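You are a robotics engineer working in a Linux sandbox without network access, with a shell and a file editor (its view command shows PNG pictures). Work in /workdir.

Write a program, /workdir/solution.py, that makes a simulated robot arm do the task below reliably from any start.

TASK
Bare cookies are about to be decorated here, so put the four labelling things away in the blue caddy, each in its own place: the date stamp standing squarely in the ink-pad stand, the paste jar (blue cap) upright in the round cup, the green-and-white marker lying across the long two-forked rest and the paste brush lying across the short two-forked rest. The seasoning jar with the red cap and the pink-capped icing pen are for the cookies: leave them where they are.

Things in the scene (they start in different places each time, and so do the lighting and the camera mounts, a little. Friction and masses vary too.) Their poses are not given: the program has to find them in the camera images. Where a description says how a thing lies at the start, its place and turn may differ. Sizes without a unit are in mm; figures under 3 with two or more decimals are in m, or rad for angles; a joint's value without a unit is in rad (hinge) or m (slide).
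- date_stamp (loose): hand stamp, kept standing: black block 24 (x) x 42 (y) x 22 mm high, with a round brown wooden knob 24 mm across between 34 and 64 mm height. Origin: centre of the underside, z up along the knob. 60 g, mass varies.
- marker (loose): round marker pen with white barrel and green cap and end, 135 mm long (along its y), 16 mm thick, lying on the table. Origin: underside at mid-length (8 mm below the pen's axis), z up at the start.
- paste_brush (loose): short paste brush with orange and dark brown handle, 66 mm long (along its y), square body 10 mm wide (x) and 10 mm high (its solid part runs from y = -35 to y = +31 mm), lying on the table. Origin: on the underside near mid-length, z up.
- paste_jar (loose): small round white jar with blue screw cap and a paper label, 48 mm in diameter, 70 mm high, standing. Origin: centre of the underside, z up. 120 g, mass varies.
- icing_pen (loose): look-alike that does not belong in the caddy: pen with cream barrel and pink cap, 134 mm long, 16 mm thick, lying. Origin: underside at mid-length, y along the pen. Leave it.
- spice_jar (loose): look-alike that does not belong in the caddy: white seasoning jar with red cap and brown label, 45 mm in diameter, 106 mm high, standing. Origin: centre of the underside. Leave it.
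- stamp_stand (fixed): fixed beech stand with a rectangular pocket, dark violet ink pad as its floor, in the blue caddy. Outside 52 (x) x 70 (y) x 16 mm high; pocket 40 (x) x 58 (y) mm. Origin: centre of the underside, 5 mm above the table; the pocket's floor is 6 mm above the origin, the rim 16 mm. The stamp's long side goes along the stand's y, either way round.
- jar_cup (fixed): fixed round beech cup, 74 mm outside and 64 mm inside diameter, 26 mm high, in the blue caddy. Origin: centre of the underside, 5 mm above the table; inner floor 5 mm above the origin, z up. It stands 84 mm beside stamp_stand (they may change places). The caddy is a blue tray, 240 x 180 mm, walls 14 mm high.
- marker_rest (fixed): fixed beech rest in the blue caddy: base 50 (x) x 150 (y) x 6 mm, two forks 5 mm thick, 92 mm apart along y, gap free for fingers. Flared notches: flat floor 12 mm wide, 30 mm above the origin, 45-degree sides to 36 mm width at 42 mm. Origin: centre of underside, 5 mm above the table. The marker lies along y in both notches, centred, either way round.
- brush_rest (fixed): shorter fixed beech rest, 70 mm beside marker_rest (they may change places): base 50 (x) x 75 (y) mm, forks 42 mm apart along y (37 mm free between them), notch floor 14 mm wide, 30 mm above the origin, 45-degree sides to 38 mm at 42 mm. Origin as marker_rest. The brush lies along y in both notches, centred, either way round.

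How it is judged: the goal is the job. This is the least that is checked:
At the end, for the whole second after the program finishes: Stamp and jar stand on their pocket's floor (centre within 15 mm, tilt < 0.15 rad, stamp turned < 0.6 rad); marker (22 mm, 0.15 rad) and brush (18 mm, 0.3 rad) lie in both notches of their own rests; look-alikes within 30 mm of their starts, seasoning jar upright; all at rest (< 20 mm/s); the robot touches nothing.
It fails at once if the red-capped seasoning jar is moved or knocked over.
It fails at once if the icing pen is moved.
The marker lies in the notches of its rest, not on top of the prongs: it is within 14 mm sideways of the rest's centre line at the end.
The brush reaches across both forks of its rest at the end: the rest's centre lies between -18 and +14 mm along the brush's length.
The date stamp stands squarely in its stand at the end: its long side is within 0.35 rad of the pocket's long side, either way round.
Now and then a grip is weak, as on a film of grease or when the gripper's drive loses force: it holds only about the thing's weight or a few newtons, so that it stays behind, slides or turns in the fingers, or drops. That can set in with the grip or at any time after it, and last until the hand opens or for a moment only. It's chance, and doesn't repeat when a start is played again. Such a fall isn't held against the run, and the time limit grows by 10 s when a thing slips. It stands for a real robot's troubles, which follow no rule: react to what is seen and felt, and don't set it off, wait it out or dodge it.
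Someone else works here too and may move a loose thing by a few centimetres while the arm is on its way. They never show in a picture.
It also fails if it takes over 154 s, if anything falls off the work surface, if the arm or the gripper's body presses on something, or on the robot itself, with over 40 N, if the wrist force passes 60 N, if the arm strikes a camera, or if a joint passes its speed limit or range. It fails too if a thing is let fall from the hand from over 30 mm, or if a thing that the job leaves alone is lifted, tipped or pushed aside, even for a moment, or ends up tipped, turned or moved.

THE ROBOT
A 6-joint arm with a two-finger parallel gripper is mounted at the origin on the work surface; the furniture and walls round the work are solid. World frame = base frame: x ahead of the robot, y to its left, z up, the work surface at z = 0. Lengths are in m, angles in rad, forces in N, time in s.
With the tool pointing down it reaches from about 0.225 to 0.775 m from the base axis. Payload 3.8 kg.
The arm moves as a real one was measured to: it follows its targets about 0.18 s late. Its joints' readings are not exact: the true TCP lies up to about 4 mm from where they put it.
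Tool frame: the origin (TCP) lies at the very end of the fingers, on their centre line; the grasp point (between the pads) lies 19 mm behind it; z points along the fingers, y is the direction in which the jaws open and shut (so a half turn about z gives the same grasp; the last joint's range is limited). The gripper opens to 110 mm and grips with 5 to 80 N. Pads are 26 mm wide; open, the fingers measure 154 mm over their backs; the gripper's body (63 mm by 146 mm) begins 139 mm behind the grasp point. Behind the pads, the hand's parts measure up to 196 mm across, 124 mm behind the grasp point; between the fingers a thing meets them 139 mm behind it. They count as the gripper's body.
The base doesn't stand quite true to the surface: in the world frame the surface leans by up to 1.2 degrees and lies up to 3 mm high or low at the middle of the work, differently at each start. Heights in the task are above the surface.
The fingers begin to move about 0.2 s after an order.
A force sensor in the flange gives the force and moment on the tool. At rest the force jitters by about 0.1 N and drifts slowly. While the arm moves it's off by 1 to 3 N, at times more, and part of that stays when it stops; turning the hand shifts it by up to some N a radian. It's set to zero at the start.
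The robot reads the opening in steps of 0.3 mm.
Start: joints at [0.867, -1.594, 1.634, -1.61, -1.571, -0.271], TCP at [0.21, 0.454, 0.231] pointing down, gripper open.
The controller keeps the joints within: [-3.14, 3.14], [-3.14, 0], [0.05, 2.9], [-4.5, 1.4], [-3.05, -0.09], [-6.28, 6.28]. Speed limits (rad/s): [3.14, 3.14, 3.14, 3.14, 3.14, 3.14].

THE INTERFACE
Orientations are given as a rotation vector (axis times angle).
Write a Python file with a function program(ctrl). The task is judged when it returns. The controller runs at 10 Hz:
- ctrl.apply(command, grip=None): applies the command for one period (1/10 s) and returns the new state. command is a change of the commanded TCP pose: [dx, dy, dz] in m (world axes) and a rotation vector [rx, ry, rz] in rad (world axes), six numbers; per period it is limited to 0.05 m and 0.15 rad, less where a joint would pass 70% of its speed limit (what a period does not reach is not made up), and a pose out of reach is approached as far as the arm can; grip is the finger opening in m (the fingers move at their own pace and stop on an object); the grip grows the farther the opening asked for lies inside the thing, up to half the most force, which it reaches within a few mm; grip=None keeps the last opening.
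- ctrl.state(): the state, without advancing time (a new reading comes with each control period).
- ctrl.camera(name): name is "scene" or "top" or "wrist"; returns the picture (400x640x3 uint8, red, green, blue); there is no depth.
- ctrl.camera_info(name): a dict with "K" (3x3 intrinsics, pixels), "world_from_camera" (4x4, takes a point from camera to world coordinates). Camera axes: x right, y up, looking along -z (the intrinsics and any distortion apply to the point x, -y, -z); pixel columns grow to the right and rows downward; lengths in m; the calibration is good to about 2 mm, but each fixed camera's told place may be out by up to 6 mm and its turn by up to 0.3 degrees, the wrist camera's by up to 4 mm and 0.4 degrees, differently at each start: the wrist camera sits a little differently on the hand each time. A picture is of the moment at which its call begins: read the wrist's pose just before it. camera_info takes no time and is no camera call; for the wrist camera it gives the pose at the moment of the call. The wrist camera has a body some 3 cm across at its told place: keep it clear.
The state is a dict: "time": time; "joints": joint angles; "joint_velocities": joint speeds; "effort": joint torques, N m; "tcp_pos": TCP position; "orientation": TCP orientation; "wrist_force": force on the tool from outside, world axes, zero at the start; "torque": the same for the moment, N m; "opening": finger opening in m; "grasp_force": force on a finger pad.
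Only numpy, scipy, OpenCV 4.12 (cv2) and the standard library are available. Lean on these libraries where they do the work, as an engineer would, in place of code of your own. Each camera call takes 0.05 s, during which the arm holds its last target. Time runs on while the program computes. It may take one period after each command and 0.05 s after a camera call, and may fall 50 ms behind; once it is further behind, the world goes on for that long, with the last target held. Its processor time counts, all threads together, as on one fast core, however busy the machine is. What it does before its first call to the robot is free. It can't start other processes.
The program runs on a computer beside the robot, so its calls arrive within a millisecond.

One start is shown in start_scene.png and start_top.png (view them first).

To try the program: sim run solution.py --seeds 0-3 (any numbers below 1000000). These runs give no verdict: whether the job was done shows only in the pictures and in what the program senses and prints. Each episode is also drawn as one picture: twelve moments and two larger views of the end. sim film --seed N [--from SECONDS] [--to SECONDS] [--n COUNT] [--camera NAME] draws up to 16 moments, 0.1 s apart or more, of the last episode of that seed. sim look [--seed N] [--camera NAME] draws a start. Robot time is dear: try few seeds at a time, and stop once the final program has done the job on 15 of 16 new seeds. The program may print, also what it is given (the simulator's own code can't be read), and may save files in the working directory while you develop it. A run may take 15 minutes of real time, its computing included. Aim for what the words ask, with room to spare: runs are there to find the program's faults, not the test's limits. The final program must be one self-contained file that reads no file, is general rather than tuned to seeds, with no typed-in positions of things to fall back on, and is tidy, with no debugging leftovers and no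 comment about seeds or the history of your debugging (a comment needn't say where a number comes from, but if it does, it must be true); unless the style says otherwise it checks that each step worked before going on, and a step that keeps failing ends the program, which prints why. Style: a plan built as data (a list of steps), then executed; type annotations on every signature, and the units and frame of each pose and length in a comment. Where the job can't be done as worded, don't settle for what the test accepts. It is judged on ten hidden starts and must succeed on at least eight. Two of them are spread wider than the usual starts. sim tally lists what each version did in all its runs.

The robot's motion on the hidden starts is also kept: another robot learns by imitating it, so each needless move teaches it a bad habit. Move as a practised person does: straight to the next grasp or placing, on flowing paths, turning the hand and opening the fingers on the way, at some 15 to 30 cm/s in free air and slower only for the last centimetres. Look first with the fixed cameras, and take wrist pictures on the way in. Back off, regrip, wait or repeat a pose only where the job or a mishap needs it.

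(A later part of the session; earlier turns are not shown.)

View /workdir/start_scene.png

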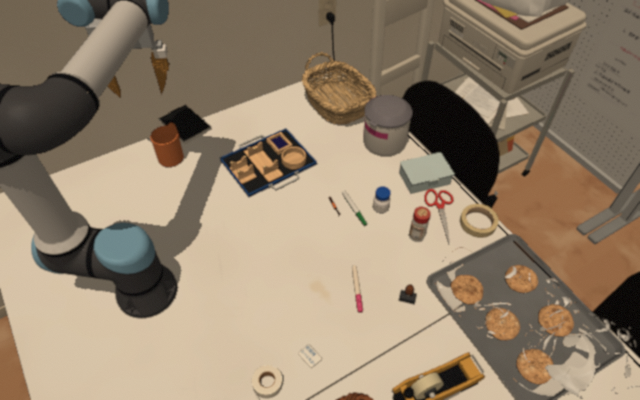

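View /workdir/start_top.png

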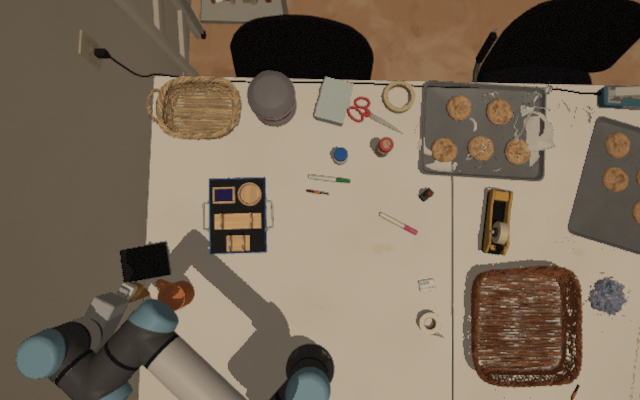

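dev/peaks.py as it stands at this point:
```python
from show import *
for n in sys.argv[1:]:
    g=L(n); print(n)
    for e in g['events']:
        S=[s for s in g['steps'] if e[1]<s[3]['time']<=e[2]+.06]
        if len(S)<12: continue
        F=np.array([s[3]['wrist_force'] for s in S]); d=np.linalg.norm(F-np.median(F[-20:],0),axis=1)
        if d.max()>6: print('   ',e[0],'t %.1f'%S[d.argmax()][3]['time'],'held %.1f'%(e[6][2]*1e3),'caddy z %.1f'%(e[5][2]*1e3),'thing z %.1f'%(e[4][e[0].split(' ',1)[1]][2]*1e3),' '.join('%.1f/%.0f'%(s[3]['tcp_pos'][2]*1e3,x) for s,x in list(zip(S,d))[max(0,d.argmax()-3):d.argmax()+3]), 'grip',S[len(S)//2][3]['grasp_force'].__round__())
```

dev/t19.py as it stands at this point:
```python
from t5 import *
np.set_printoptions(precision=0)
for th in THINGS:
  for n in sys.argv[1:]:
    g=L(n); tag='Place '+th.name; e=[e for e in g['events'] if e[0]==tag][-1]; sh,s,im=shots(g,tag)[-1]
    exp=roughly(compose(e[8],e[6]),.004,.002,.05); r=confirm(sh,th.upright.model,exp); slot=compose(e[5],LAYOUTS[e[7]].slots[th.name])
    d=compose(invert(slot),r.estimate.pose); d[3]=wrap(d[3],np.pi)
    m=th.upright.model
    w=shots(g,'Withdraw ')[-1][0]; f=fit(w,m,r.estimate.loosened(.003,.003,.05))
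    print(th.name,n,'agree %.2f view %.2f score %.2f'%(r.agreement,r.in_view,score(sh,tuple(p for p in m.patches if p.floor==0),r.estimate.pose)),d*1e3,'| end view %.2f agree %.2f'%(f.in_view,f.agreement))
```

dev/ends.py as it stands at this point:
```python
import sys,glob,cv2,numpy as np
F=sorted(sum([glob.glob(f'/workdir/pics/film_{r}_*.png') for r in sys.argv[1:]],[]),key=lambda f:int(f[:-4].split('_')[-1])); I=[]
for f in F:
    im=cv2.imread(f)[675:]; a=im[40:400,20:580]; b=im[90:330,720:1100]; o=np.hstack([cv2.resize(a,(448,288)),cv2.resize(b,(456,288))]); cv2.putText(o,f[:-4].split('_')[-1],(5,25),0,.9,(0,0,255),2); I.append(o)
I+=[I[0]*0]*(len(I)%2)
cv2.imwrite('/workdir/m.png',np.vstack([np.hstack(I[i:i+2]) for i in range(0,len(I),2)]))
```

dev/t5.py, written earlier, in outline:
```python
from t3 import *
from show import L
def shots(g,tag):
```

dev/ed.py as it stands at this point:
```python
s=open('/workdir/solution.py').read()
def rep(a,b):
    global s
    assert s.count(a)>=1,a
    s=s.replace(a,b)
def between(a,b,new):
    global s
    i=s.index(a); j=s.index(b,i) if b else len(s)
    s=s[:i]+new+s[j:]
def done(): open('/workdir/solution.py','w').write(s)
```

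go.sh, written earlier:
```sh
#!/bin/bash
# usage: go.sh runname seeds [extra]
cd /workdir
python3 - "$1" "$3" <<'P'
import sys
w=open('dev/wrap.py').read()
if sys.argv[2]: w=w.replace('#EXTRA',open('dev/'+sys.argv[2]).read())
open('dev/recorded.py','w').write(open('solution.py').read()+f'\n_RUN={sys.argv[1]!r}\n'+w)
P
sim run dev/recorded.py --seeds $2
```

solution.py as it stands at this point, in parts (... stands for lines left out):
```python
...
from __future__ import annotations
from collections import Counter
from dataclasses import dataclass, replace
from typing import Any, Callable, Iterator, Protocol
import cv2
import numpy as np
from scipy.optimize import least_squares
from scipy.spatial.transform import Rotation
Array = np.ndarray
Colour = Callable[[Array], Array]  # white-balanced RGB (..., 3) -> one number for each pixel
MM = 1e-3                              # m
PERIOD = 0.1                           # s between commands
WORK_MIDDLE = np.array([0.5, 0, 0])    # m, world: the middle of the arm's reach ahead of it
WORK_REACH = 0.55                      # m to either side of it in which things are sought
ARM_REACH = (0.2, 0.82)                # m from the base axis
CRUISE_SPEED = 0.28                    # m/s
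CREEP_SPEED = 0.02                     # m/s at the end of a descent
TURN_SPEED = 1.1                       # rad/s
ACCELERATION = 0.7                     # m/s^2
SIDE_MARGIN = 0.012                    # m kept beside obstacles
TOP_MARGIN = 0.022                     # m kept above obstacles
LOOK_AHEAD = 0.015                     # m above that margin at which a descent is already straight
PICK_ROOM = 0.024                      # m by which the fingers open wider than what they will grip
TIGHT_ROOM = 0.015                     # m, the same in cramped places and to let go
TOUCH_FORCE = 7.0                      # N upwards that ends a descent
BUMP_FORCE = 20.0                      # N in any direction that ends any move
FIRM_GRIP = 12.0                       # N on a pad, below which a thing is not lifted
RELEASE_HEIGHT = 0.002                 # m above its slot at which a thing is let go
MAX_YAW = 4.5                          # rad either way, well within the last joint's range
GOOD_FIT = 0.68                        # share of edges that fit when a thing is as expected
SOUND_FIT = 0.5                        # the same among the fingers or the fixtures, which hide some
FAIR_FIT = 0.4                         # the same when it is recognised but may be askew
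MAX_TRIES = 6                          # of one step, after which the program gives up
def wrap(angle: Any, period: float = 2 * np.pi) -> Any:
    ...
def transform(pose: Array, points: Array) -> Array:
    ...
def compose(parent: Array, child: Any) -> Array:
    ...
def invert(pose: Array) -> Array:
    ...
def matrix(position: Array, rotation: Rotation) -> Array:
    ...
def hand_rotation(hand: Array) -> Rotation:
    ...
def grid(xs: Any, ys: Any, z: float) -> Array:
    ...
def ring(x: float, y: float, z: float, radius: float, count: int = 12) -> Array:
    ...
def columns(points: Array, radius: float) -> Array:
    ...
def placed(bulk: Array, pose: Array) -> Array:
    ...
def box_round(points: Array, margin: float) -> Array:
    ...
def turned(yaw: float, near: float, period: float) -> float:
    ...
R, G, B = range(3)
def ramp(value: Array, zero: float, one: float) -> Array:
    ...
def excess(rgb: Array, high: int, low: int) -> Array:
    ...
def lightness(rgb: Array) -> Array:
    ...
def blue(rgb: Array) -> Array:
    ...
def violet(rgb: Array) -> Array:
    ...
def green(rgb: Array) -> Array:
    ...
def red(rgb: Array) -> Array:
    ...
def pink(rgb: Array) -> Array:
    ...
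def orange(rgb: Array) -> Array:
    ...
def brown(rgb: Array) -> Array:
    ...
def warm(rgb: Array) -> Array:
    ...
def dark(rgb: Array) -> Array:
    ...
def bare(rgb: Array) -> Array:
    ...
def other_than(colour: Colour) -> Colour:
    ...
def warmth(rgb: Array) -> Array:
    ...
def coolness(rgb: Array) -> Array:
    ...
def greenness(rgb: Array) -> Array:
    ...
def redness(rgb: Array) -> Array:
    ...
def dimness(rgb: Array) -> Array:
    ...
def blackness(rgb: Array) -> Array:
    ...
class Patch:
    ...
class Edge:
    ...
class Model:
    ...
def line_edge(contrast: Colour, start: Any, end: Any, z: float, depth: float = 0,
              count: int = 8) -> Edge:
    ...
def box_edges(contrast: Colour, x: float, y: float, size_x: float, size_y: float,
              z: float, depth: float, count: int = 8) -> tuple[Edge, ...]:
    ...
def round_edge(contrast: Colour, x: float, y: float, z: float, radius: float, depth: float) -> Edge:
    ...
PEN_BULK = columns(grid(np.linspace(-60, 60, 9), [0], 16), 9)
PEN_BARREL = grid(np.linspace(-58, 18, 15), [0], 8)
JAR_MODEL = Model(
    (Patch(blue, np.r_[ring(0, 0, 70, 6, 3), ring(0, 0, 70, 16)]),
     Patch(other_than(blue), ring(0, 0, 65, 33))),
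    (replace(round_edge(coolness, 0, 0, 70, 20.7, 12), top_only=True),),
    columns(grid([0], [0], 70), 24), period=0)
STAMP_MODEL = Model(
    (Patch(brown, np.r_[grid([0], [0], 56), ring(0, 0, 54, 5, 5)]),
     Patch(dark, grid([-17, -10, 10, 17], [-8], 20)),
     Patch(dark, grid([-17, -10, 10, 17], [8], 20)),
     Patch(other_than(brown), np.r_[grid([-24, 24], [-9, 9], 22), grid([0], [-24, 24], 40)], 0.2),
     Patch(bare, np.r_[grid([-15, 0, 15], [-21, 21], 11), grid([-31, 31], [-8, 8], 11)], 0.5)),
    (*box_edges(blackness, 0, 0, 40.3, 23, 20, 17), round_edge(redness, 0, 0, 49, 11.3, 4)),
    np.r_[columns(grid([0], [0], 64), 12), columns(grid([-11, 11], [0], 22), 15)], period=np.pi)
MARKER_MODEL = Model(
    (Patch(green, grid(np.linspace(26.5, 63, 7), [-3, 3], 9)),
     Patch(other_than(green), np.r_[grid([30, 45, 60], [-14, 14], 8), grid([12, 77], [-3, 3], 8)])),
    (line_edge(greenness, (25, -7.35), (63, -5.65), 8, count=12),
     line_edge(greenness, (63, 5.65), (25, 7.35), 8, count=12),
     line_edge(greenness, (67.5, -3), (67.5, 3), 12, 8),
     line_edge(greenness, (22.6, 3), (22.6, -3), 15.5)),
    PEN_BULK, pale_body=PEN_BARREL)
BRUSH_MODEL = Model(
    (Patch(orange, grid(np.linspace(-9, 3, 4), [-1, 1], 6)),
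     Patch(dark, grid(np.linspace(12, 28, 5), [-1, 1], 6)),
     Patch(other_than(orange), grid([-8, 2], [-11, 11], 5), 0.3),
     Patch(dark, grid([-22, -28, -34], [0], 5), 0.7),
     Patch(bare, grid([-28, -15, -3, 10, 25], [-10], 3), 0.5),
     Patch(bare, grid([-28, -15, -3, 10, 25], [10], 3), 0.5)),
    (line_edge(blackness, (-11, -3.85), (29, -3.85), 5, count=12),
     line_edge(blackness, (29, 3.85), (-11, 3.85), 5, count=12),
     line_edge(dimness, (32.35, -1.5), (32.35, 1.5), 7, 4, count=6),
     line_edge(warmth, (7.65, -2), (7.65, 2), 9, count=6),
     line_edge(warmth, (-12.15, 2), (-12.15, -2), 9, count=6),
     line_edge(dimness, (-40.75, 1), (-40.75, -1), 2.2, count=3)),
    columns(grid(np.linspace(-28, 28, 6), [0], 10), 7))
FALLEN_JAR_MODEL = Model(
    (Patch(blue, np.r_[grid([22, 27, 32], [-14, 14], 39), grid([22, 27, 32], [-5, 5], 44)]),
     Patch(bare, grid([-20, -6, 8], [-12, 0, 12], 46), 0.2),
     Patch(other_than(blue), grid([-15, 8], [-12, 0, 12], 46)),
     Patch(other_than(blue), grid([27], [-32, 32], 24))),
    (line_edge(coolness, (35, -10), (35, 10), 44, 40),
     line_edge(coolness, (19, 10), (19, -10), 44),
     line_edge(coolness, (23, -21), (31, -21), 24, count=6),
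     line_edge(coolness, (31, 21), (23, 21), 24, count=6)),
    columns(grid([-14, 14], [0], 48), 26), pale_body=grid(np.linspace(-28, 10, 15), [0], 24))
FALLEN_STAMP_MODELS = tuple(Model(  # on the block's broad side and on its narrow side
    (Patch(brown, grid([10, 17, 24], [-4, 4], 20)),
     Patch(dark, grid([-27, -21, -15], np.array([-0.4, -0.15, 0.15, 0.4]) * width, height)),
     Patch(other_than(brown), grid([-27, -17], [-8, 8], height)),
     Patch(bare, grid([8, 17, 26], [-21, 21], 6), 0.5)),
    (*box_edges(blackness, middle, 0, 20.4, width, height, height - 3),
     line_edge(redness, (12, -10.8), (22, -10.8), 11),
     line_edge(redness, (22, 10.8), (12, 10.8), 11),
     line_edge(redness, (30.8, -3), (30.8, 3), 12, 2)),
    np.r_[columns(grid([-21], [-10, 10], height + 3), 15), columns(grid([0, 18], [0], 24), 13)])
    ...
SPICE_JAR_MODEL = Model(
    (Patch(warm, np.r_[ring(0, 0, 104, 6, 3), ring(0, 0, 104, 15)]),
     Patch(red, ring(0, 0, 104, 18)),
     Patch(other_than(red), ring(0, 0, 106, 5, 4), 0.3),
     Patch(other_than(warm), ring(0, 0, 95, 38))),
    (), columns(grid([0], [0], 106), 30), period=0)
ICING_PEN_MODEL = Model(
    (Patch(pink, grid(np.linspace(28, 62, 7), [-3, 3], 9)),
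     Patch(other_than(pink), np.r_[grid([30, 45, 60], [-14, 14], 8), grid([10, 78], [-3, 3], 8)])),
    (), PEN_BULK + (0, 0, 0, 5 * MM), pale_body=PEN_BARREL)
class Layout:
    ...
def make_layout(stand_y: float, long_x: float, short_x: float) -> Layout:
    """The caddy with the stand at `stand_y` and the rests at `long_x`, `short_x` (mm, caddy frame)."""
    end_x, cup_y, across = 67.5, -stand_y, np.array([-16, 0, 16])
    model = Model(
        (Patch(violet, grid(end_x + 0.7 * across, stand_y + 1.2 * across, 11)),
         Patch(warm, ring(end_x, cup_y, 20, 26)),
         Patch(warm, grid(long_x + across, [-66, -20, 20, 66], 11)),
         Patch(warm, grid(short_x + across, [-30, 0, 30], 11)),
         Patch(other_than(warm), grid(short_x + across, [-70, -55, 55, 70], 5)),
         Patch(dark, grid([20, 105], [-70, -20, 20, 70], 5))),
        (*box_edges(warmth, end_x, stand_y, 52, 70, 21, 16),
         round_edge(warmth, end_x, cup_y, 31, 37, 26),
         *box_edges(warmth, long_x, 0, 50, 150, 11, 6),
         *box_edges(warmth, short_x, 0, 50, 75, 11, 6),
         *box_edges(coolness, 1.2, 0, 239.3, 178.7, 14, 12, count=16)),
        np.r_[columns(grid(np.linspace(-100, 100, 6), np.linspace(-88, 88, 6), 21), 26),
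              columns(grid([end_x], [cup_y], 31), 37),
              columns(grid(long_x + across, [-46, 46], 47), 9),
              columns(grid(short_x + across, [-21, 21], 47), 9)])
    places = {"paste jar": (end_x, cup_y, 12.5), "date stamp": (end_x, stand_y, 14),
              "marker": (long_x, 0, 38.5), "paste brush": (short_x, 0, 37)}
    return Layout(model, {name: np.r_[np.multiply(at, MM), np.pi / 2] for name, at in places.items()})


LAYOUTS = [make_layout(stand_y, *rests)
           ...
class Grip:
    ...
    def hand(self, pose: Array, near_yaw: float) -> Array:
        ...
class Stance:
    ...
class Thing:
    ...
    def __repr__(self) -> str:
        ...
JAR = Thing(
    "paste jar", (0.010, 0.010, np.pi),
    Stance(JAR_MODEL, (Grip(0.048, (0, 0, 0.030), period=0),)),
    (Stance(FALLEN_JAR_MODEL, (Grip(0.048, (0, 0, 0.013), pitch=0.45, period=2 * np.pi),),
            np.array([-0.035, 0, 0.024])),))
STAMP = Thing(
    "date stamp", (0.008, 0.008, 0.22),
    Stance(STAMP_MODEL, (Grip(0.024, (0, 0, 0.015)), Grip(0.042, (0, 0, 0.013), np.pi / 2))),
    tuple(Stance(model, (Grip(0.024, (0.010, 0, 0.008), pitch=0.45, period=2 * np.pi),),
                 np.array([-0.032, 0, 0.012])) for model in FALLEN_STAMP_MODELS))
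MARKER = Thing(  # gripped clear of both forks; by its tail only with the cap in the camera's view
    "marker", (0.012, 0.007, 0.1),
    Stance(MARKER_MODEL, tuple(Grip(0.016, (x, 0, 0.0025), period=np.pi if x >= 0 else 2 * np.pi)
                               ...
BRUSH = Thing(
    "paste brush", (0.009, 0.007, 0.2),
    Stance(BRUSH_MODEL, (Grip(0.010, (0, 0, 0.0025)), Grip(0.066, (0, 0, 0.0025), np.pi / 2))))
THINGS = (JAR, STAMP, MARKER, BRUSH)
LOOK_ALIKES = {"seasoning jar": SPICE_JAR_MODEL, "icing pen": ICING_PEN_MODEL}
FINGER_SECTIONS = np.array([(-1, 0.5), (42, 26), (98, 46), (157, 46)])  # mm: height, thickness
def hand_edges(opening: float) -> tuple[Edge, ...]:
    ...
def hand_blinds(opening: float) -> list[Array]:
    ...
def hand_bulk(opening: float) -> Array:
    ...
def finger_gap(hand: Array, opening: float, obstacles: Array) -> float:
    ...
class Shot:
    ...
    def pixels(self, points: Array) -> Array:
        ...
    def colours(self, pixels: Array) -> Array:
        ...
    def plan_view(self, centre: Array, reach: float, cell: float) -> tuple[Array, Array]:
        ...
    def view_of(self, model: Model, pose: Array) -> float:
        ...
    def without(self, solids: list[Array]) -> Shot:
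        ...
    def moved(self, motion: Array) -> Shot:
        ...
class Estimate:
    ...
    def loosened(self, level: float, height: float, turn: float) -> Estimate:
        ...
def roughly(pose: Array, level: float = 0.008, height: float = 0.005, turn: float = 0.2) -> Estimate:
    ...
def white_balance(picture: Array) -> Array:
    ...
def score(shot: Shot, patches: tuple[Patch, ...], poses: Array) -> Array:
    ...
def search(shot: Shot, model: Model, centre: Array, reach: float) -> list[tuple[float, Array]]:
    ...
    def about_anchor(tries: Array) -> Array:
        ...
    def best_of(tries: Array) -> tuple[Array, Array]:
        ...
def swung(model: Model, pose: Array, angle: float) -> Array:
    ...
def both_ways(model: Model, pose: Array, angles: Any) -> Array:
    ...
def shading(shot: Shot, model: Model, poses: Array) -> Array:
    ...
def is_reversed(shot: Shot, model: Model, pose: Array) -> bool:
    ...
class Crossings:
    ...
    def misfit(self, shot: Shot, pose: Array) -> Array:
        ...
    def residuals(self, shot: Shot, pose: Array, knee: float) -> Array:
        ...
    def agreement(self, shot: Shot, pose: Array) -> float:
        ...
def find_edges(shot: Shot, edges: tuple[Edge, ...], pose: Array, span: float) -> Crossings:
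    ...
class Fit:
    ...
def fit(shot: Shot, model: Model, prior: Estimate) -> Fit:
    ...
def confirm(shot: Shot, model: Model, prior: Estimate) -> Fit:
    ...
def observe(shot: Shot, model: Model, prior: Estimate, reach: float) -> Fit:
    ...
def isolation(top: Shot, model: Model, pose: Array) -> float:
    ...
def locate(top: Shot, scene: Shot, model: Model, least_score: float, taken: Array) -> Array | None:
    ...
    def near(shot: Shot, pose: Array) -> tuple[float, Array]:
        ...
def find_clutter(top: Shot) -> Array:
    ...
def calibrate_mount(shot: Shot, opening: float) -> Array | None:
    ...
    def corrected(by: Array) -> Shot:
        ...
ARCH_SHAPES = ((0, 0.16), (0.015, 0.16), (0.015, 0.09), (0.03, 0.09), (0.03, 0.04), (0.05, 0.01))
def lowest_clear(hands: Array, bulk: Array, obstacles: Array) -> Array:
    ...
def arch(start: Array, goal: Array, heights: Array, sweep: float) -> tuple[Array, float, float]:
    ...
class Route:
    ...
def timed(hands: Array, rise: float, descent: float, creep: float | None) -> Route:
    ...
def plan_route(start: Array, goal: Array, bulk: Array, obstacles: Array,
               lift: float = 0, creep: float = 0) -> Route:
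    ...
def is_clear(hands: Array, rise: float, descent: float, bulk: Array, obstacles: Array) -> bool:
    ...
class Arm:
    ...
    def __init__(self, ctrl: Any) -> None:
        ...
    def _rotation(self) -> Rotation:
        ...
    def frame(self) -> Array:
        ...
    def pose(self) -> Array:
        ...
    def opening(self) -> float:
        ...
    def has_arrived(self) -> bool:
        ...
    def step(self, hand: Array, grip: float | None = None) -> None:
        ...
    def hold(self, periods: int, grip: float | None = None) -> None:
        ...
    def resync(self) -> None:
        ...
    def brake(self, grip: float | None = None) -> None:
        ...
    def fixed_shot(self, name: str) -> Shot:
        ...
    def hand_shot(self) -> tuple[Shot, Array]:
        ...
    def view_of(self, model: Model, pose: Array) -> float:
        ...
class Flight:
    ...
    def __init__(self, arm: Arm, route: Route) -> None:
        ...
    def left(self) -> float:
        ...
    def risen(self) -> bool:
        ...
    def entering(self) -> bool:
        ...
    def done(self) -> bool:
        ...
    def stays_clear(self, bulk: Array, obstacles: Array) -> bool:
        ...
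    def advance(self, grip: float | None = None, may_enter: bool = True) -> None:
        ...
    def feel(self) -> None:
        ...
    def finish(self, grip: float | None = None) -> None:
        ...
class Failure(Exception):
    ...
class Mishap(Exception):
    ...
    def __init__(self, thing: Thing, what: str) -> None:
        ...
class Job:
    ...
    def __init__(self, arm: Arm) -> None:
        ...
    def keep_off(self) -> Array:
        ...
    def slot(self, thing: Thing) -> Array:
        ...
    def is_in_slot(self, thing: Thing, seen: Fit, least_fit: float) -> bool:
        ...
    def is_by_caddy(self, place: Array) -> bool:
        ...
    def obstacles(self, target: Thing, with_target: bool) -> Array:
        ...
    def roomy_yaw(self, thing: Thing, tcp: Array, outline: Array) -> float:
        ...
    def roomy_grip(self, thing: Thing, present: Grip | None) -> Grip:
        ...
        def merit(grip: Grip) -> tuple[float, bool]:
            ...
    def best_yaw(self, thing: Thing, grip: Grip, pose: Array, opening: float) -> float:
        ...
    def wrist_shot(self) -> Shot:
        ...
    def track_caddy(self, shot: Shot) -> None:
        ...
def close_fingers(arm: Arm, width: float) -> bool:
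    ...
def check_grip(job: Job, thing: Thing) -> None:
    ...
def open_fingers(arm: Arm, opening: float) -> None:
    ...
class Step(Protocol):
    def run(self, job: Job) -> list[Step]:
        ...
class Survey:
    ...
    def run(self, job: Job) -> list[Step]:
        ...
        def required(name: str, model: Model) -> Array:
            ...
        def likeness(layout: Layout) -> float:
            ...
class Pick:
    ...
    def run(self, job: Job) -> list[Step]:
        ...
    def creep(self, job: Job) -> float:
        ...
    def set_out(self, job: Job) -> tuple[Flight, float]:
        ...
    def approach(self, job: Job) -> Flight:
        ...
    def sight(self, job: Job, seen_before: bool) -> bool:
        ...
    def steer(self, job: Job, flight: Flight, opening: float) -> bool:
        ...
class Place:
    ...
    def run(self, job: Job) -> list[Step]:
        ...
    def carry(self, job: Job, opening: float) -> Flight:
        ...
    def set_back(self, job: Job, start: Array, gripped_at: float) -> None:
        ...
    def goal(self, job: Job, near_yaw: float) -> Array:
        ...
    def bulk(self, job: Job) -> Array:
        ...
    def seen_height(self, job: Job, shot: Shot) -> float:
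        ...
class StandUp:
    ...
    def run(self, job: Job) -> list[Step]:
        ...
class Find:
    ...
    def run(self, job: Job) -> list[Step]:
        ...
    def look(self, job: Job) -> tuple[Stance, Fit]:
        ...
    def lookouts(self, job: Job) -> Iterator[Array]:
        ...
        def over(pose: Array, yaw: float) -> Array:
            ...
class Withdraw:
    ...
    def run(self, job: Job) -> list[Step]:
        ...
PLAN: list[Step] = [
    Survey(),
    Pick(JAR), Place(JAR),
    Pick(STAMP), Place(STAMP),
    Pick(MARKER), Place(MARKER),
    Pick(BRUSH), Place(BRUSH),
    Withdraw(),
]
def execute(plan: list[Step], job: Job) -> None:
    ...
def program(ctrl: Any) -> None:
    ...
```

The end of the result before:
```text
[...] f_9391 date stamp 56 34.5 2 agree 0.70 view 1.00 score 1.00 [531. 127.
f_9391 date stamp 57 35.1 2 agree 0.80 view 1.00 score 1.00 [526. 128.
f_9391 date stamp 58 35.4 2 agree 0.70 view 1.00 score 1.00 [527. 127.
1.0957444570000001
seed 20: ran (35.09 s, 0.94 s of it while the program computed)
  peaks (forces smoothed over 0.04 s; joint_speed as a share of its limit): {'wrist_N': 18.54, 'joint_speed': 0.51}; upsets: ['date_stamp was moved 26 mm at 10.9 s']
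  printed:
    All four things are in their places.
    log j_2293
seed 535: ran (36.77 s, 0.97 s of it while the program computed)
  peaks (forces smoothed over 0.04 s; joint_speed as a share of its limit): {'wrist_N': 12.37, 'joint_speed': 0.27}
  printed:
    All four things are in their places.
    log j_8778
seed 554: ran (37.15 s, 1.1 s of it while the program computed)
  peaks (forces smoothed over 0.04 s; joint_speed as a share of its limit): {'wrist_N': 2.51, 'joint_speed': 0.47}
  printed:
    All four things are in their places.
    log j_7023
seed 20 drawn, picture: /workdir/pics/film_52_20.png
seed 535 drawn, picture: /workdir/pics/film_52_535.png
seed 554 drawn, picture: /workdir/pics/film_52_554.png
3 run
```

```bash
cd /workdir/dev && python3 peaks.py j_2293 j_8778 j_7023; python3 t19.py j_2293 j_8778 j_7023; python3 ends.py 52; cp ../m.png ../m2.png; cat plot.py | head -20; python3 plot.py j_2293 j_8778 j_7023 g_8712; python3 - <<'E'
from t5 import *
np.set_printoptions(precision=2)
for n in ('j_2293','j_8778','j_7023'):
    g=L(n)
    for e in g['events']:
        if e[0].startswith('Pick'):
            th=[t for t in THINGS if t.name in e[0]][0]; m=th.upright.model; ess=tuple(p for p in m.patches if p.floor==0); row=''
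            for sh,s,im in shots(g,e[0]):
                r=fit(sh,m,roughly(e[4][th.name],.004,.003,.05)); row+=' %.2f/%.2f'%(r.agreement,score(sh,ess,r.estimate.pose))
            print(n,e[0],row)
        if e[0].startswith('Place'):
            m=LAYOUTS[e[7]].model; print('      caddy',' '.join('%.2f'%fit(sh,m,roughly(e[5],.006,.002,.01)).agreement for sh,s,im in shots(g,e[0])[-5:]))
E
```

View /workdir/m2.png

View /workdir/m.png

```text
j_2293
    Place date stamp t 17.9 held -15.1 caddy z -6.0 thing z 16.3 29.8/1 27.5/0 26.6/16 26.4/21 25.1/1 grip 40
j_8778
    Place date stamp t 17.6 held -15.1 caddy z -4.1 thing z 17.8 29.2/1 27.3/3 27.0/11 26.9/13 25.9/1 grip 40
j_7023
paste jar j_2293 agree 1.00 view 0.91 score 1.00 [   1.    2.    2. -435.] | end view 0.00 agree 0.00
paste jar j_8778 agree 0.94 view 0.94 score 1.00 [-0.  0.  3. 32.] | end view 1.00 agree 1.00
paste jar j_7023 agree 1.00 view 0.97 score 0.88 [   0.   -0.    3. -736.] | end view 0.00 agree 0.00
date stamp j_2293 agree 0.75 view 0.98 score 1.00 [-2. -0.  8. 15.] | end view 0.16 agree 0.93
date stamp j_8778 agree 0.65 view 1.00 score 1.00 [ 1. -1.  8. -6.] | end view 0.48 agree 0.69
date stamp j_7023 agree 0.79 view 1.00 score 1.00 [  1.  -0.   7. -14.] | end view 0.00 agree 0.00
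marker j_2293 agree 1.00 view 1.00 score 1.00 [-0.  0.  1.  1.] | end view 1.00 agree 1.00
marker j_8778 agree 1.00 view 1.00 score 1.00 [ 1. -1.  1. -8.] | end view 0.00 agree 0.00
marker j_7023 agree 1.00 view 1.00 score 1.00 [ 1. -0.  1. -5.] | end view 1.00 agree 1.00
paste brush j_2293 agree 0.88 view 1.00 score 1.00 [-2.  1. -1. 18.] | end view 1.00 agree 0.80
paste brush j_8778 agree 0.89 view 1.00 score 1.00 [ 0. -1.  1. 15.] | end view 1.00 agree 0.91
paste brush j_7023 agree 0.86 view 0.93 score 1.00 [-2.  1.  1. 12.] | end view 1.00 agree 0.80
from show import *
I=[]
for n in sys.argv[1:]:
    g=L(n); t=np.array([s[3]['time'] for s in g['steps']]); p=np.array([s[3]['tcp_pos'] for s in g['steps']]); psi=np.array([s[3]['joints'][0]-s[3]['joints'][5] for s in g['steps']]); op=np.array([s[3]['opening'] for s in g['steps']])
    v=np.r_[0,np.linalg.norm(np.diff(p,axis=0),axis=1)/np.diff(t)]
    im=np.full((400,1900,3),255,np.uint8); k=1350/t[-1]
    for y,c in ((v*1000,(255,0,0)),(p[:,2]*1000,(0,140,0)),(psi*30+200,(0,0,255)),(op*1000,(0,0,0))):
        cv2.polylines(im,[np.c_[t*k,380-y].astype(np.int32)],False,c,1,cv2.LINE_AA)
    for y in (0,100,200,300): cv2.line(im,(0,380-y),(1350,380-y),(200,200,200))
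    cv2.polylines(im,[np.c_[1620-p[:,1]*520,380-p[:,2]*700].astype(np.int32)],False,(0,0,0),1,cv2.LINE_AA)
    cv2.polylines(im,[np.c_[1620-p[:,1]*520,330-p[:,0]*420].astype(np.int32)],False,(200,0,200),1,cv2.LINE_AA)
    I.append(im)
cv2.imwrite('/workdir/m.png',np.vstack(I))
j_2293 Pick paste jar  1.00/1.00 1.00/1.00 1.00/1.00 1.00/1.00
      caddy 0.88 0.70 0.80 0.83 0.83
j_2293 Pick date stamp  0.84/1.00 1.00/0.00 1.00/0.00 0.89/1.00 0.94/1.00 0.95/0.89 0.88/0.92
      caddy 0.83 0.74 0.85 0.87 0.86
j_2293 Pick marker  1.00/1.00 1.00/1.00 1.00/1.00 1.00/1.00
      caddy 0.50 0.87 0.92 0.89 0.86
j_2293 Pick paste brush  1.00/1.00 1.00/1.00 0.98/1.00 1.00/1.00 1.00/1.00 1.00/1.00
      caddy 0.90 0.93 0.76 0.74 0.79
j_8778 Pick paste jar  1.00/1.00 1.00/1.00 1.00/1.00 1.00/1.00
      caddy 0.83 0.71 0.70 0.83 0.81
j_8778 Pick date stamp  0.98/0.80 0.97/0.99 0.88/1.00 0.83/1.00
      caddy 0.89 0.85 0.90 0.88 0.93
j_8778 Pick marker  0.77/0.86 1.00/1.00 1.00/1.00 1.00/1.00
      caddy 0.85 0.70 0.88 0.87 0.84
j_8778 Pick paste brush  0.83/1.00 1.00/1.00 1.00/1.00 1.00/1.00
      caddy 0.80 0.82 0.92 0.90 0.89
j_7023 Pick paste jar  1.00/1.00 1.00/1.00 1.00/1.00 1.00/1.00 1.00/1.00
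      caddy 0.97 0.88 0.91 0.93 0.92
j_7023 Pick date stamp  0.79/1.00 0.91/1.00 1.00/1.00 0.98/1.00 0.89/1.00 0.86/1.00
      caddy 0.95 0.87 0.83 0.86 0.84
j_7023 Pick marker  1.00/1.00 1.00/1.00 1.00/1.00
      caddy 0.91 0.91 0.94 0.91 0.92
j_7023 Pick paste brush  1.00/0.80 1.00/1.00 1.00/1.00
      caddy 0.81 0.92 0.78 0.76 0.83
```

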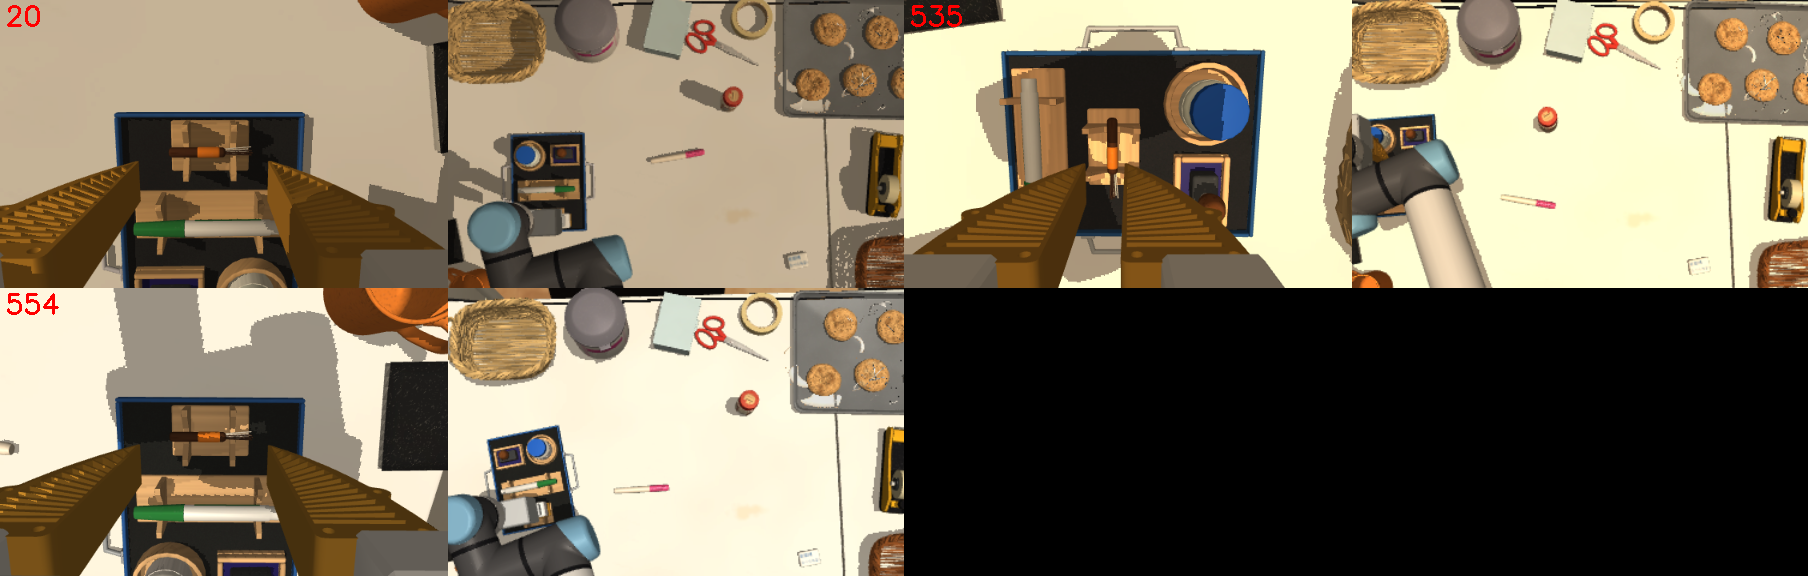

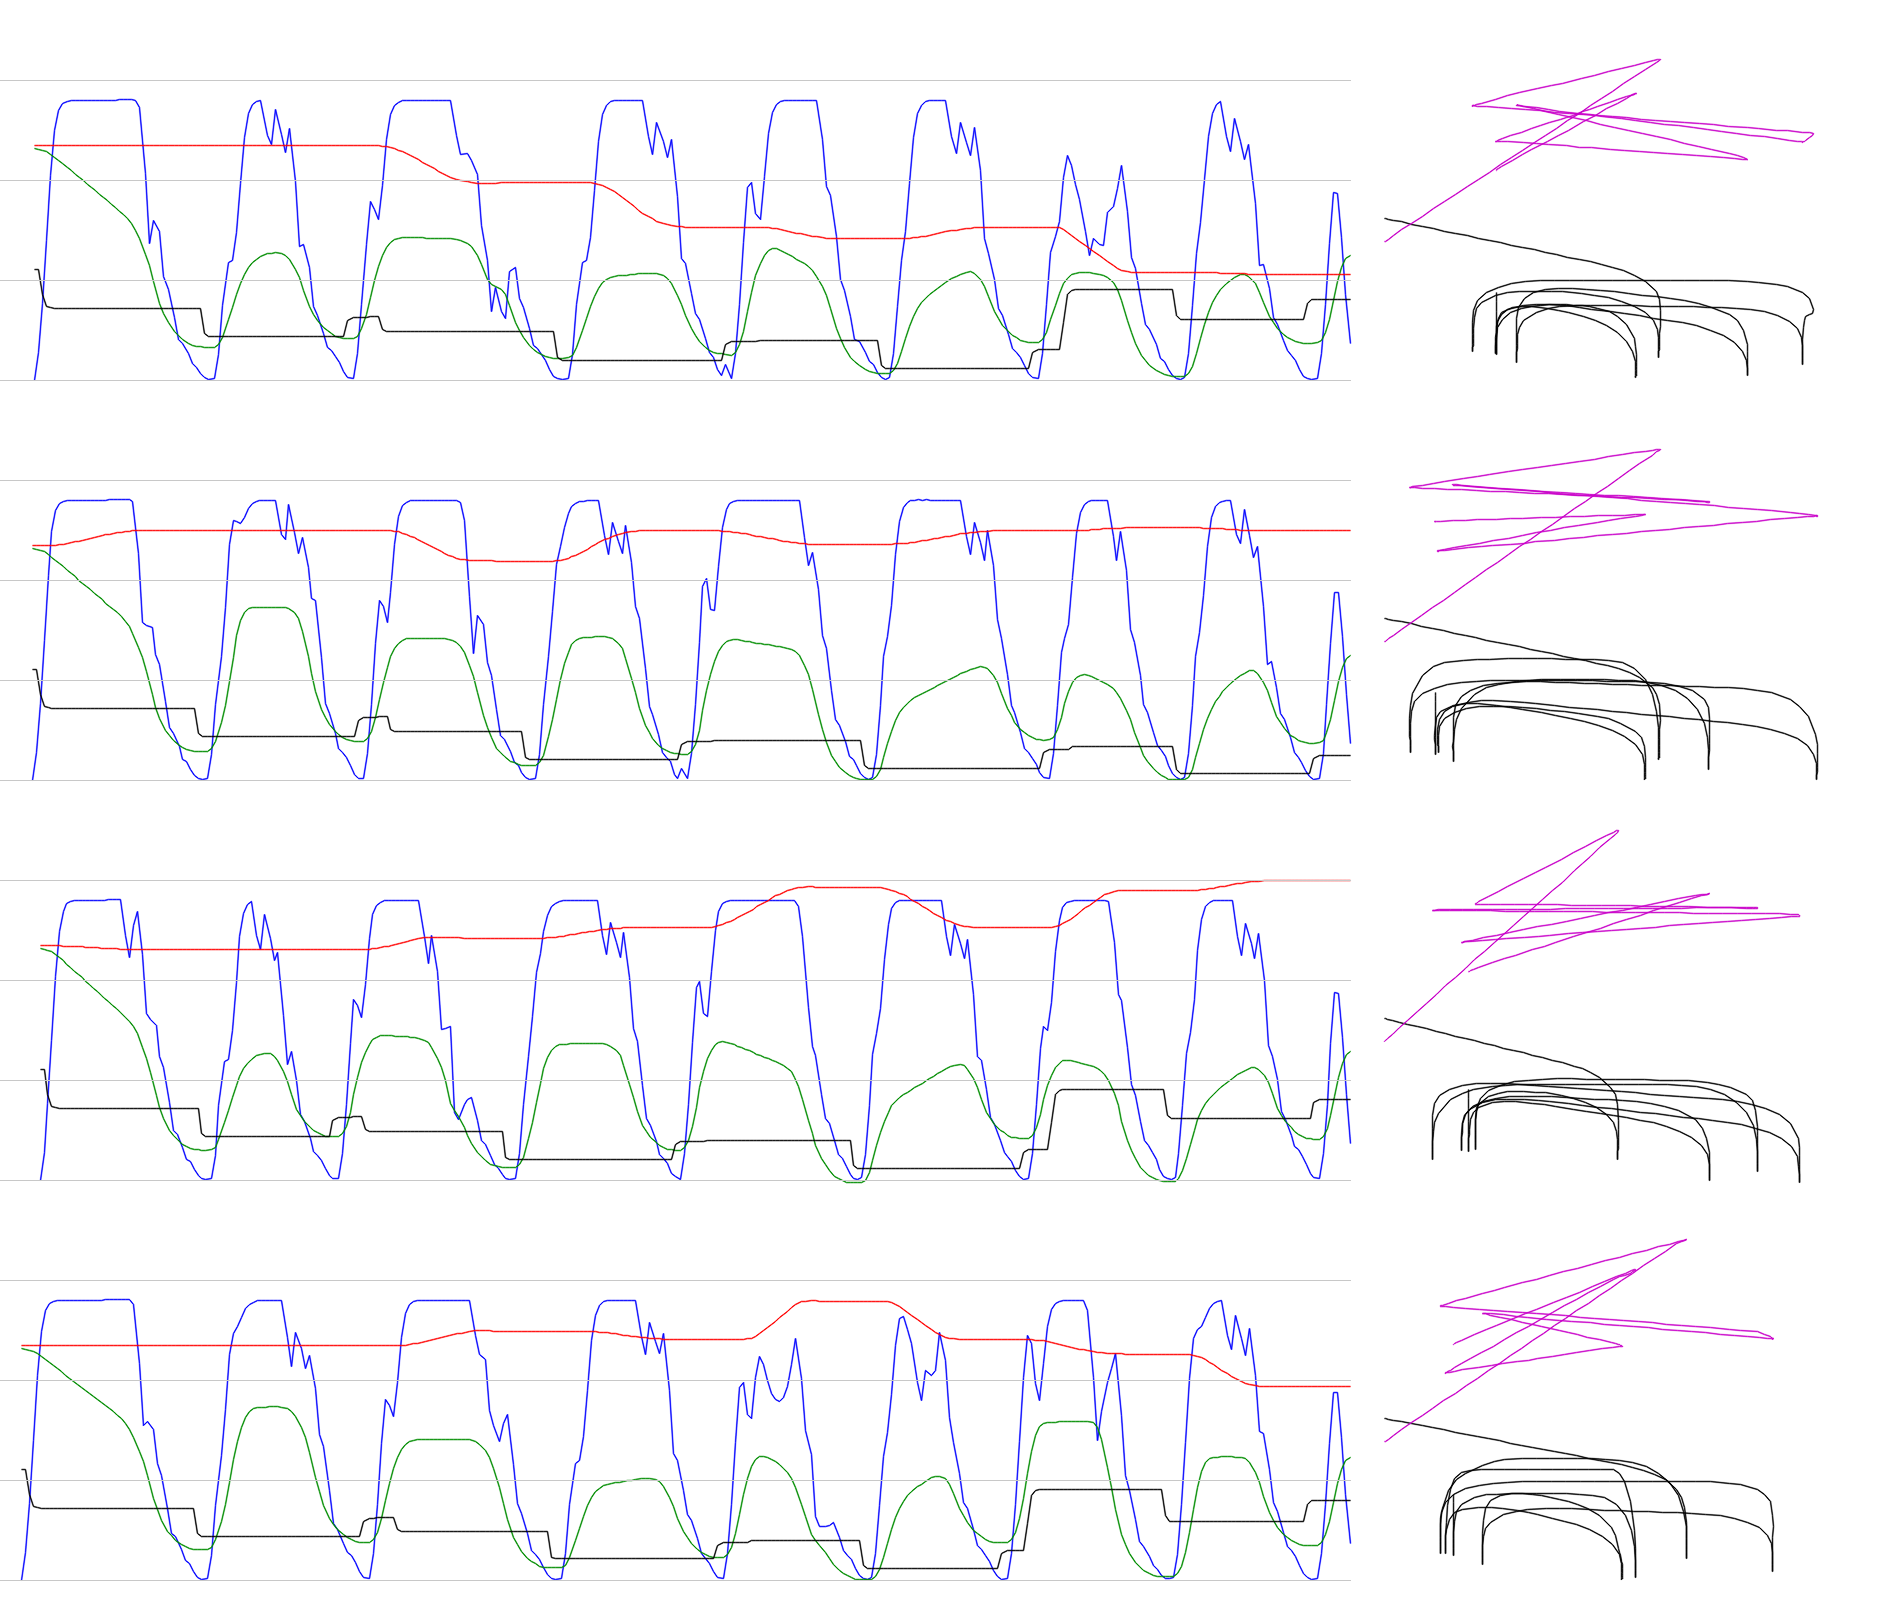

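```bash
cd /workdir/dev && python3 - <<'E'
from ed import *
rep('(end_x, stand_y, 14)','(end_x, stand_y, 16)')
rep('''    places = {"paste jar"''','''    # The heights lie a few mm above the fixtures' floors, as the camera puts the caddy that much low.
    places = {"paste jar"''')
done()
E
sed -i "s/^_DROP=.*/_DROP={'Place paste jar':10,'Place date stamp':1,'Place marker':18,'Place paste brush':19}/" extra_drop.py; ./go.sh k 21 extra_drop.py
```

```text
seed 21: ran (56.28 s, 1.78 s of it while the program computed)
  peaks (forces smoothed over 0.04 s; joint_speed as a share of its limit): {'wrist_N': 2.39, 'joint_speed': 0.38}
  printed:
    At 7.2 s the paste jar slipped out of the fingers.
    At 19.6 s the date stamp stayed behind in a weak grip.
    At 31.2 s the marker slipped out of the fingers.
    At 46.5 s the paste brush slipped out of the fingers.
    All four things are in their places.
    log k_6396
seed 21 drawn, picture: /workdir/pics/film_53_21.png
1 run
```

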